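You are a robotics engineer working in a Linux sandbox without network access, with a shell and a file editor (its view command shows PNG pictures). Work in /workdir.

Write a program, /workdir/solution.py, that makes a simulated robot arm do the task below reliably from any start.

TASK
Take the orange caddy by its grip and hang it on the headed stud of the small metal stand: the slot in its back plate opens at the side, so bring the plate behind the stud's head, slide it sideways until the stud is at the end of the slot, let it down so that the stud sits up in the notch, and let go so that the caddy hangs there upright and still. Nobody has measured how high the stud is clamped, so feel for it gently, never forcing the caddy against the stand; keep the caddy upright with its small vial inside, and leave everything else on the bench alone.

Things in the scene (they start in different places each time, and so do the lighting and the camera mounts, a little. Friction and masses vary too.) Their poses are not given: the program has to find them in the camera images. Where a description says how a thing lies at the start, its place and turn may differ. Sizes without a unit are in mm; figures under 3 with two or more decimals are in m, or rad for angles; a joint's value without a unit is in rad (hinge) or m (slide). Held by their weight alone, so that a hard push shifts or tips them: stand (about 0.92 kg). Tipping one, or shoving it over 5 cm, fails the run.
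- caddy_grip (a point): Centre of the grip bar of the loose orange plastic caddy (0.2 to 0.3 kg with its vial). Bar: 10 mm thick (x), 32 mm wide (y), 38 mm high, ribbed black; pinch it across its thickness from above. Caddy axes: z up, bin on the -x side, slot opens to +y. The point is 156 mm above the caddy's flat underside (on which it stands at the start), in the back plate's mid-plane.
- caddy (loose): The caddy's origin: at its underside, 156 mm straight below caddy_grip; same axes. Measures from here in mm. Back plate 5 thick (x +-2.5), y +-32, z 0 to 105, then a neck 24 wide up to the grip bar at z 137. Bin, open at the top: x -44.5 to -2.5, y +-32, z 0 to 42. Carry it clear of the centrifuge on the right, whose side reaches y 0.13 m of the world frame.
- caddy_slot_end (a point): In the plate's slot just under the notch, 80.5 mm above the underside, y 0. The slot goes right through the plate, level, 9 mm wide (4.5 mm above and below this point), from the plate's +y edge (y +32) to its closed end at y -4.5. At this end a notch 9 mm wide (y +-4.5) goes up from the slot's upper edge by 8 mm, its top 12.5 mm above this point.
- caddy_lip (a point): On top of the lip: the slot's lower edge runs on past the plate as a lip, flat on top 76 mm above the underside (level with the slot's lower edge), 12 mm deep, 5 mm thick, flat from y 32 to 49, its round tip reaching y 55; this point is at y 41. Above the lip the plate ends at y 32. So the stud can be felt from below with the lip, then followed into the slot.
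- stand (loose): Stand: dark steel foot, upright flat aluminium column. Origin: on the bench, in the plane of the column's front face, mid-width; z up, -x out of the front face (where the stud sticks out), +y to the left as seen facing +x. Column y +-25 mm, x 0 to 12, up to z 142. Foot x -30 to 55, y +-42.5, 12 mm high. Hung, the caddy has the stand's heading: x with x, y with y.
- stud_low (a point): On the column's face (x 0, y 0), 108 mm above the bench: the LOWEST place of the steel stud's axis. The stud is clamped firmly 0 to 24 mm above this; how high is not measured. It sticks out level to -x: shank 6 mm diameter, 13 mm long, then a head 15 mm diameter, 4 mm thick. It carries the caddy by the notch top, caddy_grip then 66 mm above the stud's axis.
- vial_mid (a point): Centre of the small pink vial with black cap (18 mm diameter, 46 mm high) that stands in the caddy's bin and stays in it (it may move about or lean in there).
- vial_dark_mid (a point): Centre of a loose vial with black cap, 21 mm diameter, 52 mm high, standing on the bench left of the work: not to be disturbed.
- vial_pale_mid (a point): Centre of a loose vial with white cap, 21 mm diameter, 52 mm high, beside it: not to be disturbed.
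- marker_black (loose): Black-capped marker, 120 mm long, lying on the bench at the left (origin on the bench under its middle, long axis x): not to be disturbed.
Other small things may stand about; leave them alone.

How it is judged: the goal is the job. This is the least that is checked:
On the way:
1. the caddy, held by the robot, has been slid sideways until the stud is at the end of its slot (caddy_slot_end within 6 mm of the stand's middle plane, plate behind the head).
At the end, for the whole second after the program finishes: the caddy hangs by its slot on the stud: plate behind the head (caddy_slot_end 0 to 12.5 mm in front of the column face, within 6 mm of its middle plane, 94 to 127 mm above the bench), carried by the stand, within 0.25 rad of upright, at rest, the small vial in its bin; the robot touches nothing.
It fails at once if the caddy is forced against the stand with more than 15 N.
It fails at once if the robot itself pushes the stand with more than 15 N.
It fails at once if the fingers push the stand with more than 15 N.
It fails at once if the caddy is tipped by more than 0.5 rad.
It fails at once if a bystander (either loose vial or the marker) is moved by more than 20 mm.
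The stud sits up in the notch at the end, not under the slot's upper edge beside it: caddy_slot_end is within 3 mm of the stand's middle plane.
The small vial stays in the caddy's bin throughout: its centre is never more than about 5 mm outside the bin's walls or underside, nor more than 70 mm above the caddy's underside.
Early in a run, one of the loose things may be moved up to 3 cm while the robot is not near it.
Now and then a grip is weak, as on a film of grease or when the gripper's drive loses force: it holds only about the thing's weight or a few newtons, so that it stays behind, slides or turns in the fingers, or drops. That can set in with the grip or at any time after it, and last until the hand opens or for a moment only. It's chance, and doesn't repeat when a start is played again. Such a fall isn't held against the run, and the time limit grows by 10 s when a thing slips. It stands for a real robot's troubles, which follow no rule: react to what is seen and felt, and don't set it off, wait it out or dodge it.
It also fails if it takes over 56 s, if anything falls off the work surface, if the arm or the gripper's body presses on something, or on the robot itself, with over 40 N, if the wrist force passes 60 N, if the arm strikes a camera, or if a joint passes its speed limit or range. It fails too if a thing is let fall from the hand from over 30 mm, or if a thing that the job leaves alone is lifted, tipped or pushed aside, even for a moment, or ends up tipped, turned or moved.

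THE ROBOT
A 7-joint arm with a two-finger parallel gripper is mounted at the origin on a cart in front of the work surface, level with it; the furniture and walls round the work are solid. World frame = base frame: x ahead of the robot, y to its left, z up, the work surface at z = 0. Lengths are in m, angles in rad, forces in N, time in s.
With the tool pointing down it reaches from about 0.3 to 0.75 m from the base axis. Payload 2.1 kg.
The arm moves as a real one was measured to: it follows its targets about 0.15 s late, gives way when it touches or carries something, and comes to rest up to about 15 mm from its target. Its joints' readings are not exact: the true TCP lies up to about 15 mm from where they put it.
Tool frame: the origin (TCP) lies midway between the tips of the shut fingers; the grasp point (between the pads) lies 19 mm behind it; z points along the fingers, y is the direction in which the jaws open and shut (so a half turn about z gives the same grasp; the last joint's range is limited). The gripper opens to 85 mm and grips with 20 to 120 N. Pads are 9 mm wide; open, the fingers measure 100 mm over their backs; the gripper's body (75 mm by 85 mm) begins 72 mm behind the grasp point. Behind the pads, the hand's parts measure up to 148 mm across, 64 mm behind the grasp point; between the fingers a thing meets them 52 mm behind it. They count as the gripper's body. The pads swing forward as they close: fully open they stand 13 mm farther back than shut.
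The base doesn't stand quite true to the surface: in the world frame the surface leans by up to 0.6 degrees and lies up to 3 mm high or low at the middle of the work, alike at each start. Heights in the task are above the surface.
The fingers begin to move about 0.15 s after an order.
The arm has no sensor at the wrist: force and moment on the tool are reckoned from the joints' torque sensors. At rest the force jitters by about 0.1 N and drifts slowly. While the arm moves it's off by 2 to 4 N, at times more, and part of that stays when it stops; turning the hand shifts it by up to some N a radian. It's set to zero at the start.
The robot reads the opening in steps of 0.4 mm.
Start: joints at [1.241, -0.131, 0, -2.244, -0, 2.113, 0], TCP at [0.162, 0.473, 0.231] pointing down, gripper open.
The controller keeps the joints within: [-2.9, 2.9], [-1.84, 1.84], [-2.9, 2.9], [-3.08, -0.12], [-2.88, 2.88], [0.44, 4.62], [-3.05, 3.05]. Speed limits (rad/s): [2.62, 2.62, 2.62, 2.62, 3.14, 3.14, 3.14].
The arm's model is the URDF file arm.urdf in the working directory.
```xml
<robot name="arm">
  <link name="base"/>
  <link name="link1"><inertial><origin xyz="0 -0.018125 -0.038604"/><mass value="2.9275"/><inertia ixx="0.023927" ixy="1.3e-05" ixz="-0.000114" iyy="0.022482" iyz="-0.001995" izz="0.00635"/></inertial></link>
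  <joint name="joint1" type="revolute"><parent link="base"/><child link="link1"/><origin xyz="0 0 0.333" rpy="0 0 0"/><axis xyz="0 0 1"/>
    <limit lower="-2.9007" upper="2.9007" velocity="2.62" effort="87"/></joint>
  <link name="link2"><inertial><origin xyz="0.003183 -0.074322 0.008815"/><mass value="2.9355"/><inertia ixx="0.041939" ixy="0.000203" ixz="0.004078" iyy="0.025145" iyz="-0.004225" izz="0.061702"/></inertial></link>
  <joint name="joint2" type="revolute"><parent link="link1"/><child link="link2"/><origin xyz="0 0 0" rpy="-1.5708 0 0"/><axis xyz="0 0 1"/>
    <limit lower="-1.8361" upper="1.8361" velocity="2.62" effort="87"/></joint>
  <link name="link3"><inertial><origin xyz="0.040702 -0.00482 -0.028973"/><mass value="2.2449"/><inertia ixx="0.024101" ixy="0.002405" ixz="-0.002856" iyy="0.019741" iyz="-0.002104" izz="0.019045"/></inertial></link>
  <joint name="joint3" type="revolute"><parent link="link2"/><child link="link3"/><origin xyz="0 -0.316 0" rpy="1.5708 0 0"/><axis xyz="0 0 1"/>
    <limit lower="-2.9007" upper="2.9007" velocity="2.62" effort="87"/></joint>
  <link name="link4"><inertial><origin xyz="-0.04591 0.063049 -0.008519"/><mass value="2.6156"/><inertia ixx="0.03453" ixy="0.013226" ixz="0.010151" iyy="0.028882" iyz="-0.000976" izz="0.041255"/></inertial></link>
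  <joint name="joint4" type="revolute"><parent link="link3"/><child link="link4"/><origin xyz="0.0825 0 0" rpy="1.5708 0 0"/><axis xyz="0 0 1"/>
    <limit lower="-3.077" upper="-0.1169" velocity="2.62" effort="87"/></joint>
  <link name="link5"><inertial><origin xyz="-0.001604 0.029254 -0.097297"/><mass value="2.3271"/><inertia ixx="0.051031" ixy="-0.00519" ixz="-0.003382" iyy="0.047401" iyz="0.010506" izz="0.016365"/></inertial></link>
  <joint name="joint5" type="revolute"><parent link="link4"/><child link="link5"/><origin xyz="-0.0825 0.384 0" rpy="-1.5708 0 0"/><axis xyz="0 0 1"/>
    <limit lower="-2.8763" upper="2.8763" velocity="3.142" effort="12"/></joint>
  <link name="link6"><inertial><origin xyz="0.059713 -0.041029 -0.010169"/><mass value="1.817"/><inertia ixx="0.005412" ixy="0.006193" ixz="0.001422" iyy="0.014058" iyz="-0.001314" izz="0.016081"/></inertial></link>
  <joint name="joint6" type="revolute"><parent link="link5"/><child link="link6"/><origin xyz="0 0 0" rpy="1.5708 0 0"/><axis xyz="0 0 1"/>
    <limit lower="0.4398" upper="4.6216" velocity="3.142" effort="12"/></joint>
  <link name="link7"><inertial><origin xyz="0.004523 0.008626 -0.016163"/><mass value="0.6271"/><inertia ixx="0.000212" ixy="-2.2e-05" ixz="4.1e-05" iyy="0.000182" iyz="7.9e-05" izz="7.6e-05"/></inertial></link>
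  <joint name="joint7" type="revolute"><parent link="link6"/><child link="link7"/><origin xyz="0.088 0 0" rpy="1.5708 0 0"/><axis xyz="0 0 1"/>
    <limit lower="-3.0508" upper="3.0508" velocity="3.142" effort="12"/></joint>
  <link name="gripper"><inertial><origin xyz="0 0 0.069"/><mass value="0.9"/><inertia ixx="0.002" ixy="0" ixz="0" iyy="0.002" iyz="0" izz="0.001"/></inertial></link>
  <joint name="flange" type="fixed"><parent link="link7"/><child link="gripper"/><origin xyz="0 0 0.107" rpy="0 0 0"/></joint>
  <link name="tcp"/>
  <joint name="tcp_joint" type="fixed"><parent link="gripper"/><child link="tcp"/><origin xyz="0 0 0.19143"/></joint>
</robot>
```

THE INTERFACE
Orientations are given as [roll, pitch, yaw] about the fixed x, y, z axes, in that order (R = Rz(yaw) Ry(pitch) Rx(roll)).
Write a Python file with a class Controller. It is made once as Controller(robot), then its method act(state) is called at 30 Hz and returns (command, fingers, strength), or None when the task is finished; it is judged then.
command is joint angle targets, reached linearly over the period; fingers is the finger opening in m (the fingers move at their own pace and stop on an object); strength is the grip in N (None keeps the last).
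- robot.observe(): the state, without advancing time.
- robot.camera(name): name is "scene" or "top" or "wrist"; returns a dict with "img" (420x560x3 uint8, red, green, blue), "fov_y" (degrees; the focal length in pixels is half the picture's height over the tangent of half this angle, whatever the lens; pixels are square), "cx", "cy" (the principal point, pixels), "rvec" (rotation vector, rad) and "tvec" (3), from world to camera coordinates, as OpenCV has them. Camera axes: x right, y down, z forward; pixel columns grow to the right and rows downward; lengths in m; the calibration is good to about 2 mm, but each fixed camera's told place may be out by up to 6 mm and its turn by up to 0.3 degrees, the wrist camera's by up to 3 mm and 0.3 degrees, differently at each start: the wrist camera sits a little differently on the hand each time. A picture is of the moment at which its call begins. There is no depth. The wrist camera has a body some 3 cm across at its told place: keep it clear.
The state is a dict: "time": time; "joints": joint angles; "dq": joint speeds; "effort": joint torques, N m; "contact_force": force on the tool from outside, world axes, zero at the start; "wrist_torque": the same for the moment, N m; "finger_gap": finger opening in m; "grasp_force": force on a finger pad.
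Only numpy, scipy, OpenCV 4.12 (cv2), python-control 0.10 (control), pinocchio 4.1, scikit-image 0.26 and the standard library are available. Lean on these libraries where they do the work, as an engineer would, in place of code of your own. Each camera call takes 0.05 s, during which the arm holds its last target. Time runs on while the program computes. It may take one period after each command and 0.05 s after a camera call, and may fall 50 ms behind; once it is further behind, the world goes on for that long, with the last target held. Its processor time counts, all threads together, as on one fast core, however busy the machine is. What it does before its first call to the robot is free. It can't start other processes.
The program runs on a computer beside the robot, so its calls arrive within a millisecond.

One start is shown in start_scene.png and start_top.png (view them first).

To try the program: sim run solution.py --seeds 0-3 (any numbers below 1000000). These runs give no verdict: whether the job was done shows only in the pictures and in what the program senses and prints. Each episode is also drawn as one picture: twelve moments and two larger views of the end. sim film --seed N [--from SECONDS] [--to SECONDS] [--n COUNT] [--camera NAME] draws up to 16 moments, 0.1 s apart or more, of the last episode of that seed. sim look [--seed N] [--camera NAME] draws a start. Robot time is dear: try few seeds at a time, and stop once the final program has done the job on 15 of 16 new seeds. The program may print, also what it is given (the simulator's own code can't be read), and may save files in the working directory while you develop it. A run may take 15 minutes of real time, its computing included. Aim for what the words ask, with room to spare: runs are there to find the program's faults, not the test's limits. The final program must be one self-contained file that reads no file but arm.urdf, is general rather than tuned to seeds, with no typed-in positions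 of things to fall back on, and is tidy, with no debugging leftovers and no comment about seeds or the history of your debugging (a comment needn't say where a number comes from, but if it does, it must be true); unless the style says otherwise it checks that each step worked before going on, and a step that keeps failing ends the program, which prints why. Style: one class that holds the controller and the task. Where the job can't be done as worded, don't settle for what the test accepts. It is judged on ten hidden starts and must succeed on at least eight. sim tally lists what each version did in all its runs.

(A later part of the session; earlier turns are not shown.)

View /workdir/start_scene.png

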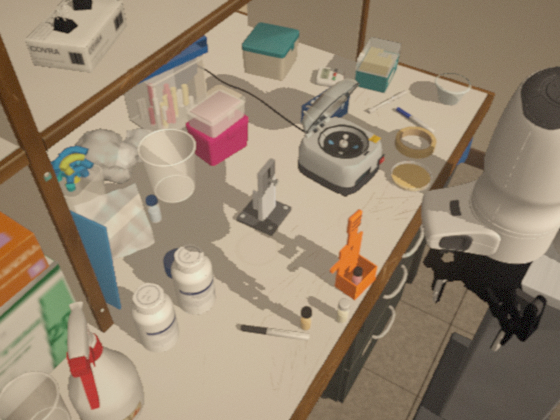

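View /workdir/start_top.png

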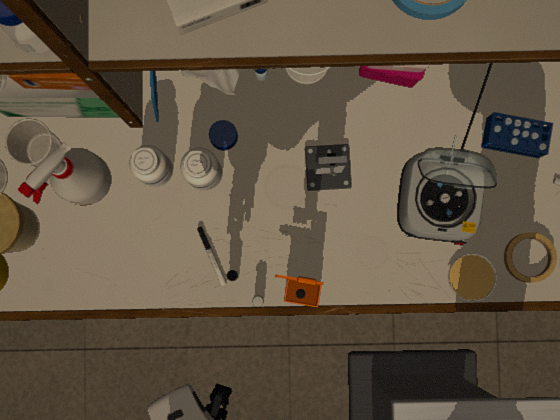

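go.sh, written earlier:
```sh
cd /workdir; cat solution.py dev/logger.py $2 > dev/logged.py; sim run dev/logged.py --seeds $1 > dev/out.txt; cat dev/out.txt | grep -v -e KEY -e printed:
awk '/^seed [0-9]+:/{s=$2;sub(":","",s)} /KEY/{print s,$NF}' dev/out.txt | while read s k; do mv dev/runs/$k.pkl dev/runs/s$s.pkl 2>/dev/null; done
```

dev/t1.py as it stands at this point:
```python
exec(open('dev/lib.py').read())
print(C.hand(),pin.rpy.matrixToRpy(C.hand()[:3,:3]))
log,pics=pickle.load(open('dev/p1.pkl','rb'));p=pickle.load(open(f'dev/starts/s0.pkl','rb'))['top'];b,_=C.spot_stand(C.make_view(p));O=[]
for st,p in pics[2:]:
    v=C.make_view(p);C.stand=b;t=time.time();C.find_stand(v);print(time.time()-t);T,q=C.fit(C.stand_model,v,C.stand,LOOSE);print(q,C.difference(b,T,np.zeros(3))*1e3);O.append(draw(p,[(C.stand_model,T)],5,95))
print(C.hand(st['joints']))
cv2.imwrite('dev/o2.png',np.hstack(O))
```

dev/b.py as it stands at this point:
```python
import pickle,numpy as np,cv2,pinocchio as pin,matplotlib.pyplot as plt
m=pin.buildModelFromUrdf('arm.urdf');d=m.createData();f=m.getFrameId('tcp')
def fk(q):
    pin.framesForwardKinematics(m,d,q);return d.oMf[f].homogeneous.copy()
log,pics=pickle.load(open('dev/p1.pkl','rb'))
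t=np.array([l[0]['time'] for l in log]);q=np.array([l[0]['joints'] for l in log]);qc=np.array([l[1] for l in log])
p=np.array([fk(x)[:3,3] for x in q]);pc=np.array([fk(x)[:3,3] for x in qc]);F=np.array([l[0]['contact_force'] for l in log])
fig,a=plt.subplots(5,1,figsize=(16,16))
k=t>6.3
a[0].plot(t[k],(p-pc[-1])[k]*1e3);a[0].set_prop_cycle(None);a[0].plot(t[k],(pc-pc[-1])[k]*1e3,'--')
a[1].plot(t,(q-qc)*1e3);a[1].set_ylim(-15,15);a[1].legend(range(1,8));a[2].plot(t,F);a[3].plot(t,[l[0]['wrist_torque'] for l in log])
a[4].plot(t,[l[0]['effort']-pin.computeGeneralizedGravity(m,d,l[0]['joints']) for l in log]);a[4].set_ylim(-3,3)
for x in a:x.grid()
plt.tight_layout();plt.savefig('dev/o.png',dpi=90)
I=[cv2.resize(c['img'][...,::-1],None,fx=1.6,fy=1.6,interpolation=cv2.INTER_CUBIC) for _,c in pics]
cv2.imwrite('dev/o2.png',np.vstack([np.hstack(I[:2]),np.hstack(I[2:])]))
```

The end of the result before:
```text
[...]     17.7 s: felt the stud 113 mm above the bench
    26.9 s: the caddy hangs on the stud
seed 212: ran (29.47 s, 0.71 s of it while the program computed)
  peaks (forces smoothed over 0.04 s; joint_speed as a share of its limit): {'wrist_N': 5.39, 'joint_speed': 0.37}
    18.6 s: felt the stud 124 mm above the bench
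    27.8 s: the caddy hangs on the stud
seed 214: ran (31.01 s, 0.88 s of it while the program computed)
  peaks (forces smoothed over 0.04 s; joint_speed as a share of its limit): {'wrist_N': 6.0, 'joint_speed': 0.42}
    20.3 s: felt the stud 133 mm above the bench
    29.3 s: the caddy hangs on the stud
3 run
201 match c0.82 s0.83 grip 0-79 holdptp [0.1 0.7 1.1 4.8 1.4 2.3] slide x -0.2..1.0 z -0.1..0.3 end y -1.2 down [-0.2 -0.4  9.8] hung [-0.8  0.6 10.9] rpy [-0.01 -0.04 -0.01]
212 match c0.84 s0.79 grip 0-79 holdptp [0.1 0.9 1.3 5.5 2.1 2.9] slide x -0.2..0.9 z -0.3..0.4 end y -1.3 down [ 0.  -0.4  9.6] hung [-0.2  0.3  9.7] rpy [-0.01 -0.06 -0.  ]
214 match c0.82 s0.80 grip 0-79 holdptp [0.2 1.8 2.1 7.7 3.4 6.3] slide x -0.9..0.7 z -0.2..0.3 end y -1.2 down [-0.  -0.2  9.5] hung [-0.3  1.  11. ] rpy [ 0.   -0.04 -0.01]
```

```bash
cd /workdir; cat > dev/short.py <<'E'
B2=Controller
class Controller(B2):
    def check_both(s):
        super().check_both()
        if s.stud and not hasattr(s,'x'):s.x=1;raise Slipped('forced alarm')
E
bash dev/go.sh 212 dev/short.py | grep -v drawn
```

```text
seed 212: ran (50.68 s, 1.29 s of it while the program computed)
  peaks (forces smoothed over 0.04 s; joint_speed as a share of its limit): {'wrist_N': 5.34, 'joint_speed': 0.37}
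    18.6 s: felt the stud 124 mm above the bench
    19.4 s: forced alarm
    39.4 s: felt the stud 124 mm above the bench
    48.7 s: the caddy hangs on the stud
1 run
```

```bash
cd /workdir; sim run solution.py --seeds 300-315 | grep -v printed: | sed 's/peaks (.*limit)://' | tee dev/final.txt | grep -v drawn; python - <<'E'
import cv2,re,numpy as np
fs=re.findall(r'picture: (\S+)',open('dev/final.txt').read());O=[]
for f in fs:
    im=cv2.imread(f);a=im[675:1125,0:600][90:350,170:400].copy();c=np.hstack([a]+[cv2.resize(x[20:210,50:225],(235,260)) for x in (im[0:225,0:300],im[450:675,900:1200])]);cv2.putText(c,f[-7:-4],(5,20),0,.7,(0,0,255),2);O.append(c)
cv2.imwrite('dev/o.png',np.vstack([np.hstack(O[i:i+3]+[O[0]*0]*(3-len(O[i:i+3]))) for i in range(0,len(O),3)]))
E
```

View /workdir/dev/o.png

```text
seed 300: ran (29.62 s, 0.45 s of it while the program computed)
   {'wrist_N': 5.91, 'joint_speed': 0.46}
    19.3 s: felt the stud 131 mm above the bench
    28.3 s: the caddy hangs on the stud
seed 301: ran (31.94 s, 0.47 s of it while the program computed)
   {'wrist_N': 5.77, 'joint_speed': 0.4}
    21.4 s: felt the stud 135 mm above the bench
    30.6 s: the caddy hangs on the stud
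seed 302: ran (38.62 s, 0.58 s of it while the program computed)
   {'wrist_N': 5.37, 'joint_speed': 0.5}
    11.5 s: the caddy has slid in the fingers
    12.2 s: the caddy has slid in the fingers
    28.2 s: felt the stud 115 mm above the bench
    37.3 s: the caddy hangs on the stud
seed 303: ran (29.28 s, 0.48 s of it while the program computed)
   {'wrist_N': 6.4, 'joint_speed': 0.44}
    18.9 s: felt the stud 131 mm above the bench
    28.0 s: the caddy hangs on the stud
seed 304: ran (27.27 s, 0.51 s of it while the program computed)
   {'wrist_N': 4.46, 'joint_speed': 0.46}
    16.9 s: felt the stud 117 mm above the bench
    26.0 s: the caddy hangs on the stud
seed 305: ran (39.83 s, 1.38 s of it while the program computed)
   {'wrist_N': 6.29, 'joint_speed': 0.46}
    13.1 s: the plate met the stand on its way in
    17.9 s: the plate met the stand on its way in
    22.7 s: the plate met the stand on its way in
    27.5 s: the plate met the stand on its way in
    32.3 s: the plate met the stand on its way in
    32.6 s: giving up after 5 attempts: the plate met the stand on its way in
seed 306: ran (27.72 s, 0.51 s of it while the program computed)
   {'wrist_N': 5.86, 'joint_speed': 0.44}
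    17.3 s: felt the stud 119 mm above the bench
    26.4 s: the caddy hangs on the stud
seed 307: ran (26.77 s, 0.38 s of it while the program computed)
   {'wrist_N': 5.67, 'joint_speed': 0.49}
    16.5 s: felt the stud 121 mm above the bench
    25.5 s: the caddy hangs on the stud
seed 308: ran (29.62 s, 0.42 s of it while the program computed)
   {'wrist_N': 4.56, 'joint_speed': 0.49}
    19.2 s: felt the stud 130 mm above the bench
    28.3 s: the caddy hangs on the stud
seed 309: ran (27.96 s, 0.44 s of it while the program computed)
   {'wrist_N': 6.42, 'joint_speed': 0.46}
    17.6 s: felt the stud 132 mm above the bench
    26.7 s: the caddy hangs on the stud
seed 310: ran (28.61 s, 0.47 s of it while the program computed)
   {'wrist_N': 5.14, 'joint_speed': 0.47}
    18.2 s: felt the stud 123 mm above the bench
    27.3 s: the caddy hangs on the stud
seed 311: ran (26.06 s, 0.42 s of it while the program computed)
   {'wrist_N': 5.7, 'joint_speed': 0.41}
    15.7 s: felt the stud 117 mm above the bench
    24.8 s: the caddy hangs on the stud
seed 312: ran (27.96 s, 0.64 s of it while the program computed)
   {'wrist_N': 5.46, 'joint_speed': 0.48}
    17.6 s: felt the stud 122 mm above the bench
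    26.7 s: the caddy hangs on the stud
seed 313: ran (28.32 s, 0.52 s of it while the program computed)
   {'wrist_N': 6.13, 'joint_speed': 0.48}
    17.9 s: felt the stud 124 mm above the bench
    27.0 s: the caddy hangs on the stud
seed 314: ran (27.7 s, 0.43 s of it while the program computed)
   {'wrist_N': 5.85, 'joint_speed': 0.44}
    17.3 s: felt the stud 128 mm above the bench
    26.4 s: the caddy hangs on the stud
seed 315: ran (29.18 s, 0.38 s of it while the program computed)
   {'wrist_N': 5.56, 'joint_speed': 0.45}
    18.8 s: felt the stud 130 mm above the bench
    27.9 s: the caddy hangs on the stud
16 run
```

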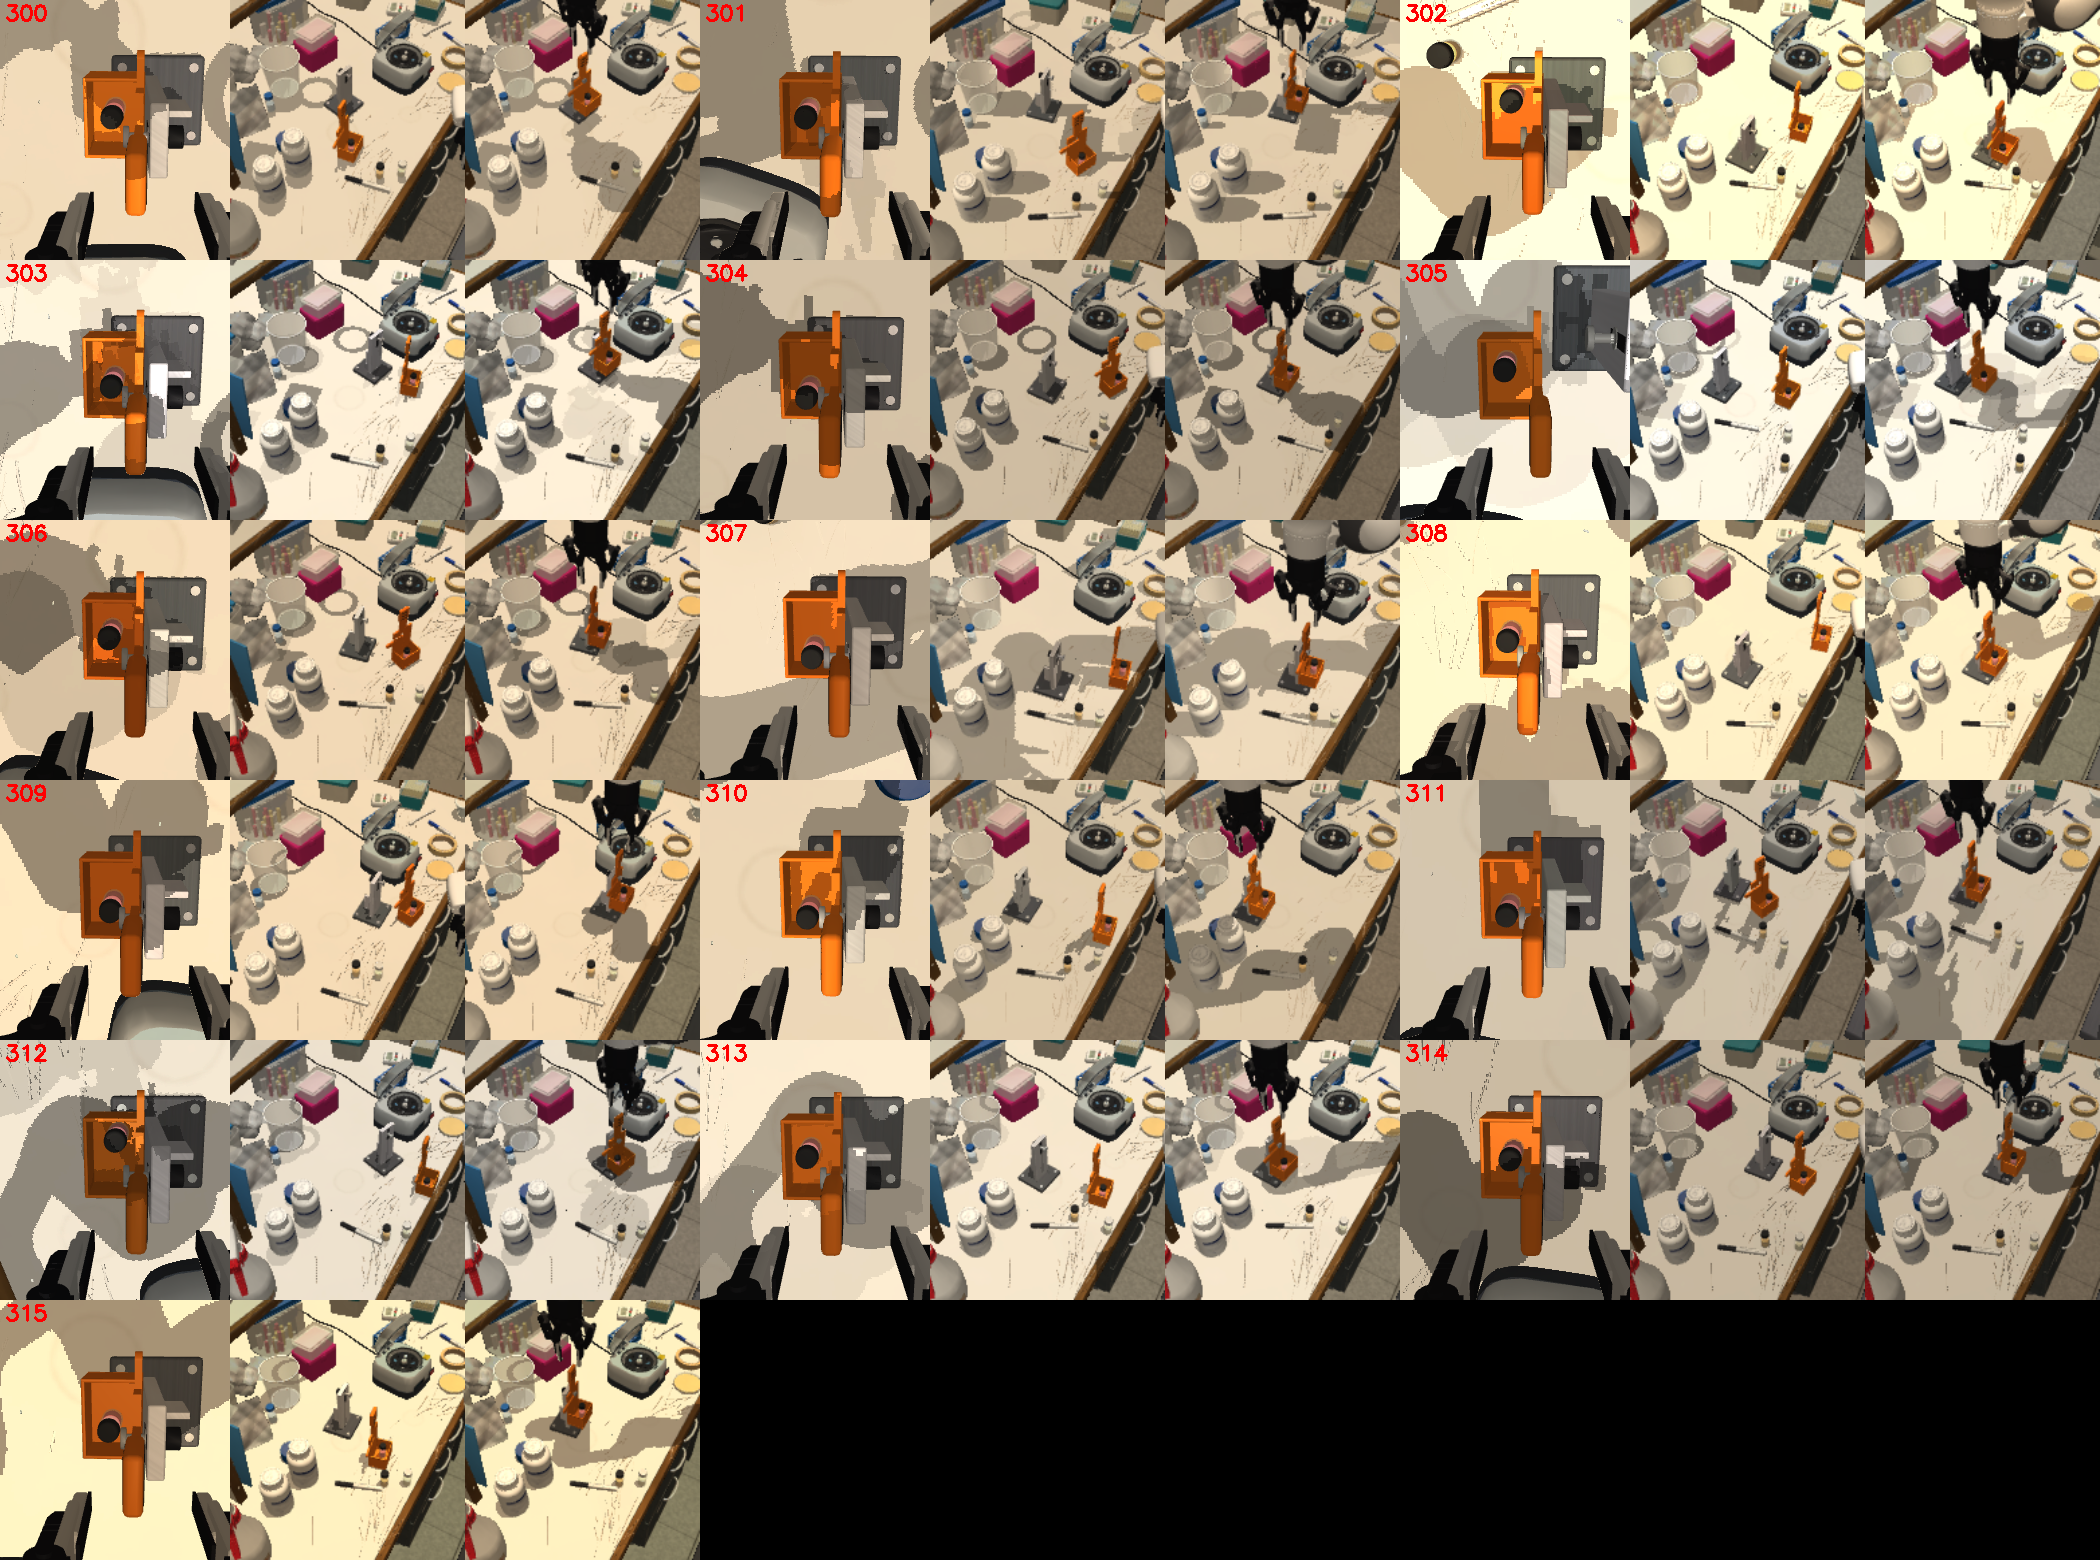

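```bash
cd /workdir; cat > dev/short.py <<'E'
B2=Controller
class Controller(B2):
    def say(s,t):
        super().say(t)
        if isinstance(t,Exception):s.steps=iter(())
E
bash dev/go.sh 305 dev/short.py | grep -v drawn; python - <<'E'
exec(open('dev/lib.py').read())
L,P,F=load(305)
for i,ch,pr,T,m in F:
    if ch=='grey':print(' ',i,ch,'%.1f %.2f'%(P[i][0],m),C.apply(T,STUD_MIDDLE)*1e3,pin.rpy.matrixToRpy(T[:3,:3])*1e3)
for l in L[-16::2]:X=l['hand']@l['hold'];print('   %.2f'%l['st']['time'],np.linalg.solve(l['stand'],X)[:3,3]*1e3,l['push'],l['lag']*1e3)
i=len(P)-1;l=L[-1]
cv2.imwrite('dev/o2.png',np.hstack([draw(P[i][2],[(C.caddy_shape,P[i][3]@l['hold']),(C.stand_shape,l['stand'])],4,110,(300,180)),draw(P[1][2],[(C.stand_shape,l['stand'])],4,110)]))
E
sim film --seed 305 --from 0 --to 13 --n 8 --camera top
```

View /workdir/dev/o2.png

```text
seed 305: ran (14.77 s, 0.78 s of it while the program computed)
  peaks (forces smoothed over 0.04 s; joint_speed as a share of its limit): {'wrist_N': 5.37, 'joint_speed': 0.46}
    13.3 s: the plate met the stand on its way in
1 run
  0 grey 0.0 1.00 [625.81 336.73 119.99] [ 0.15 -1.91  5.58]
  1 grey 2.4 0.27 [628.05 336.43 106.2 ] [-44.27  -5.85 -98.31]
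  1 grey 2.4 0.93 [655.96 308.63 125.73] [  4.5  -24.86  -8.34]
  12 grey 9.7 0.94 [655.62 309.6  126.  ] [  4.69 -24.47  -4.79]
  12 grey 9.7 0.94 [655.6  309.62 126.04] [  4.65 -24.53  -4.69]
  17 grey 11.3 0.91 [655.07 310.11 125.32] [ -0.51 -26.81  -6.49]
  17 grey 11.3 0.92 [655.07 310.11 125.34] [ -0.48 -26.81  -6.42]
  18 grey 11.9 0.90 [655.04 310.09 125.54] [ -0.19 -27.14  -9.63]
  19 grey 12.1 0.90 [654.97 310.1  125.88] [ -0.37 -27.31  -8.52]
  20 grey 12.7 0.90 [654.93 310.09 125.85] [ -0.46 -27.22  -8.45]
  21 grey 13.0 0.93 [654.99 310.05 124.98] [ -0.17 -28.82  -6.54]
   12.79 [-20.25 -43.01  21.84] [-1.43  1.07 -1.57] [ 0.9  0.2 -0.3]
   12.86 [-19.11 -42.86  21.27] [-1.79  1.01 -1.77] [0.87 0.01 0.27]
   12.93 [-17.75 -42.66  21.13] [-2.54  1.39 -1.33] [ 0.67 -0.2   0.4 ]
   13.04 [-15.15 -42.64  21.45] [-2.02  1.35 -1.35] [ 0.14 -0.21 -0.06]
   13.11 [-13.84 -42.81  21.68] [-1.59  1.18 -1.63] [ 0.01 -0.06 -0.3 ]
   13.18 [-12.81 -42.95  21.75] [-2.27  0.78 -1.59] [ 0.14  0.06 -0.36]
   13.24 [-11.75 -43.01  21.64] [-2.63  1.01 -1.38] [ 0.22  0.08 -0.25]
   13.31 [-10.53 -42.9   21.49] [-5.71  0.16 -0.42] [0. 0. 0.]
picture: /workdir/pics/part_5_305.png
```

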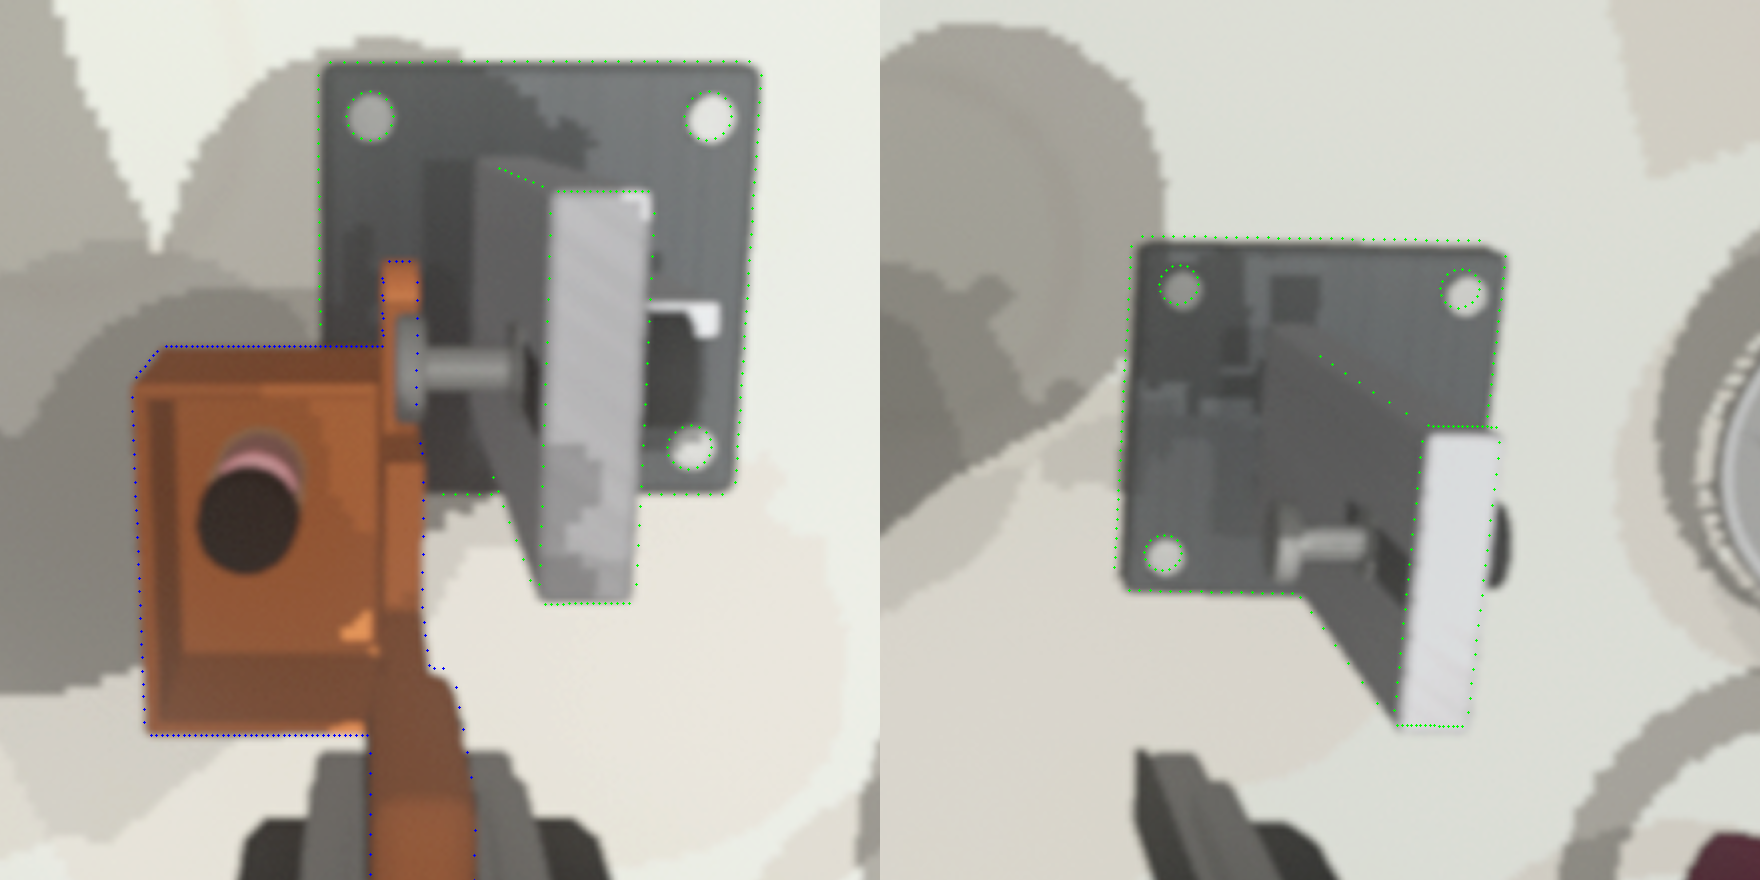

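View /workdir/pics/part_5_305.png

```bash
cd /workdir; sim tally | tail -15; grep -n -i -e seed -e debug -e "open(" solution.py; wc -l solution.py
```

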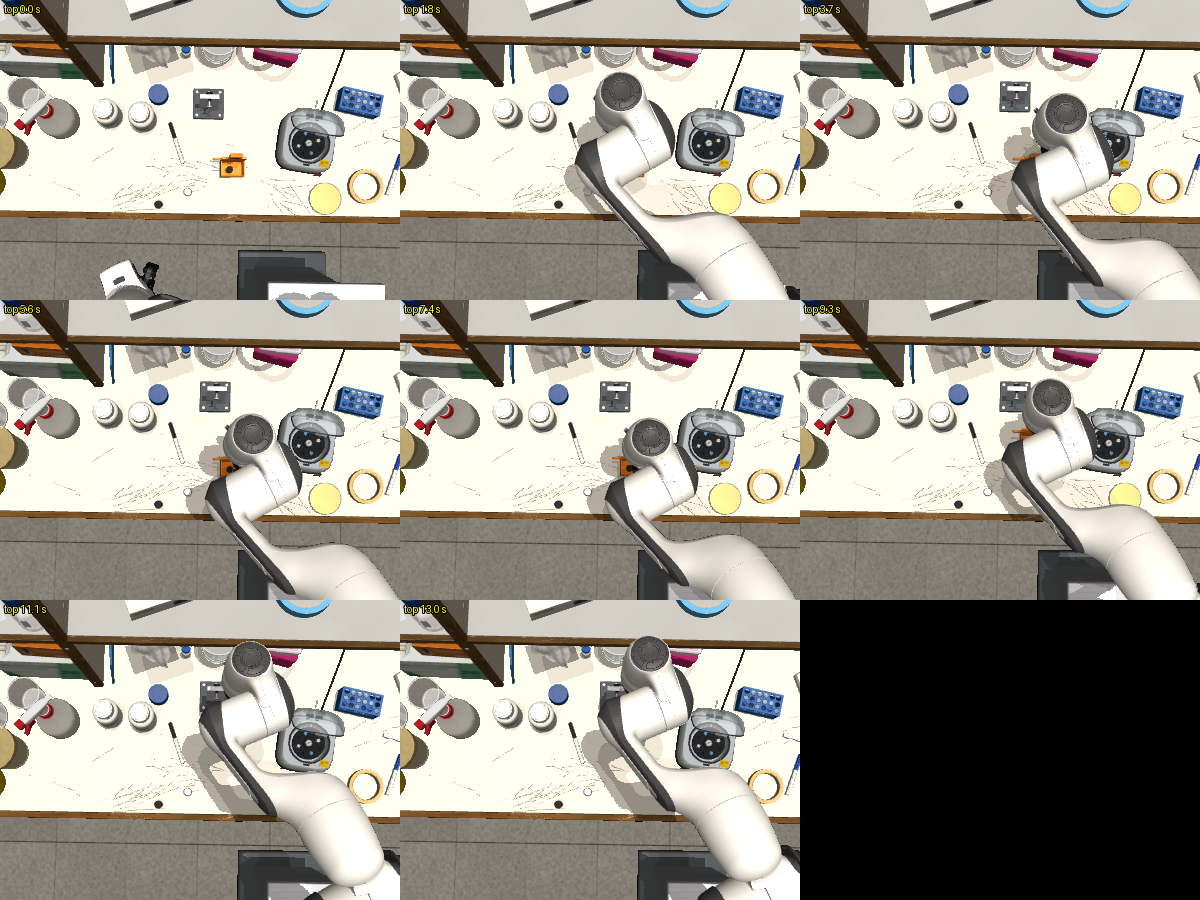

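```text
versions 1-14: 40 runs
version 15, dev/logged.py: 4 runs, on seeds 3,6,11,17; peak wrist force 6 N, highest fall 0 mm, largest shift of a thing to be left alone 0 mm
version 16, dev/logged.py: 3 runs, on seeds 3,16-17; peak wrist force 6 N, highest fall 0 mm, largest shift of a thing to be left alone 0 mm
version 17, dev/logged.py: 1 runs, on seeds 9; peak wrist force 6 N, highest fall 0 mm, largest shift of a thing to be left alone 0 mm
version 18, dev/logged.py: 1 runs, on seeds 14; peak wrist force 18 N, highest fall 12 mm, largest shift of a thing to be left alone 0 mm
version 19, solution.py: 16 runs, on seeds 100-115; peak wrist force 10 N, highest fall 1 mm, largest shift of a thing to be left alone 0 mm
version 20, dev/logged.py: 1 runs, on seeds 114; peak wrist force 10 N, highest fall 0 mm, largest shift of a thing to be left alone 0 mm
version 21, solution.py: 18 runs, on seeds 2,114,200-215; peak wrist force 6 N, highest fall 0 mm, largest shift of a thing to be left alone 0 mm
version 22, dev/logged.py: 3 runs, on seeds 201,212,214; peak wrist force 4 N, highest fall 0 mm, largest shift of a thing to be left alone 0 mm
version 23, dev/logged.py: 3 runs, on seeds 201,212,214; peak wrist force 6 N, highest fall 0 mm, largest shift of a thing to be left alone 0 mm
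version 24, dev/logged.py: 1 runs, on seeds 212; peak wrist force 5 N, highest fall 0 mm, largest shift of a thing to be left alone 0 mm
version 25, solution.py as it stands: 16 runs, on seeds 300-315; peak wrist force 6 N, highest fall 0 mm, largest shift of a thing to be left alone 0 mm
version 26, dev/logged.py: 1 runs, on seeds 305; peak wrist force 5 N, highest fall 0 mm, largest shift of a thing to be left alone 0 mm
846 solution.py
```

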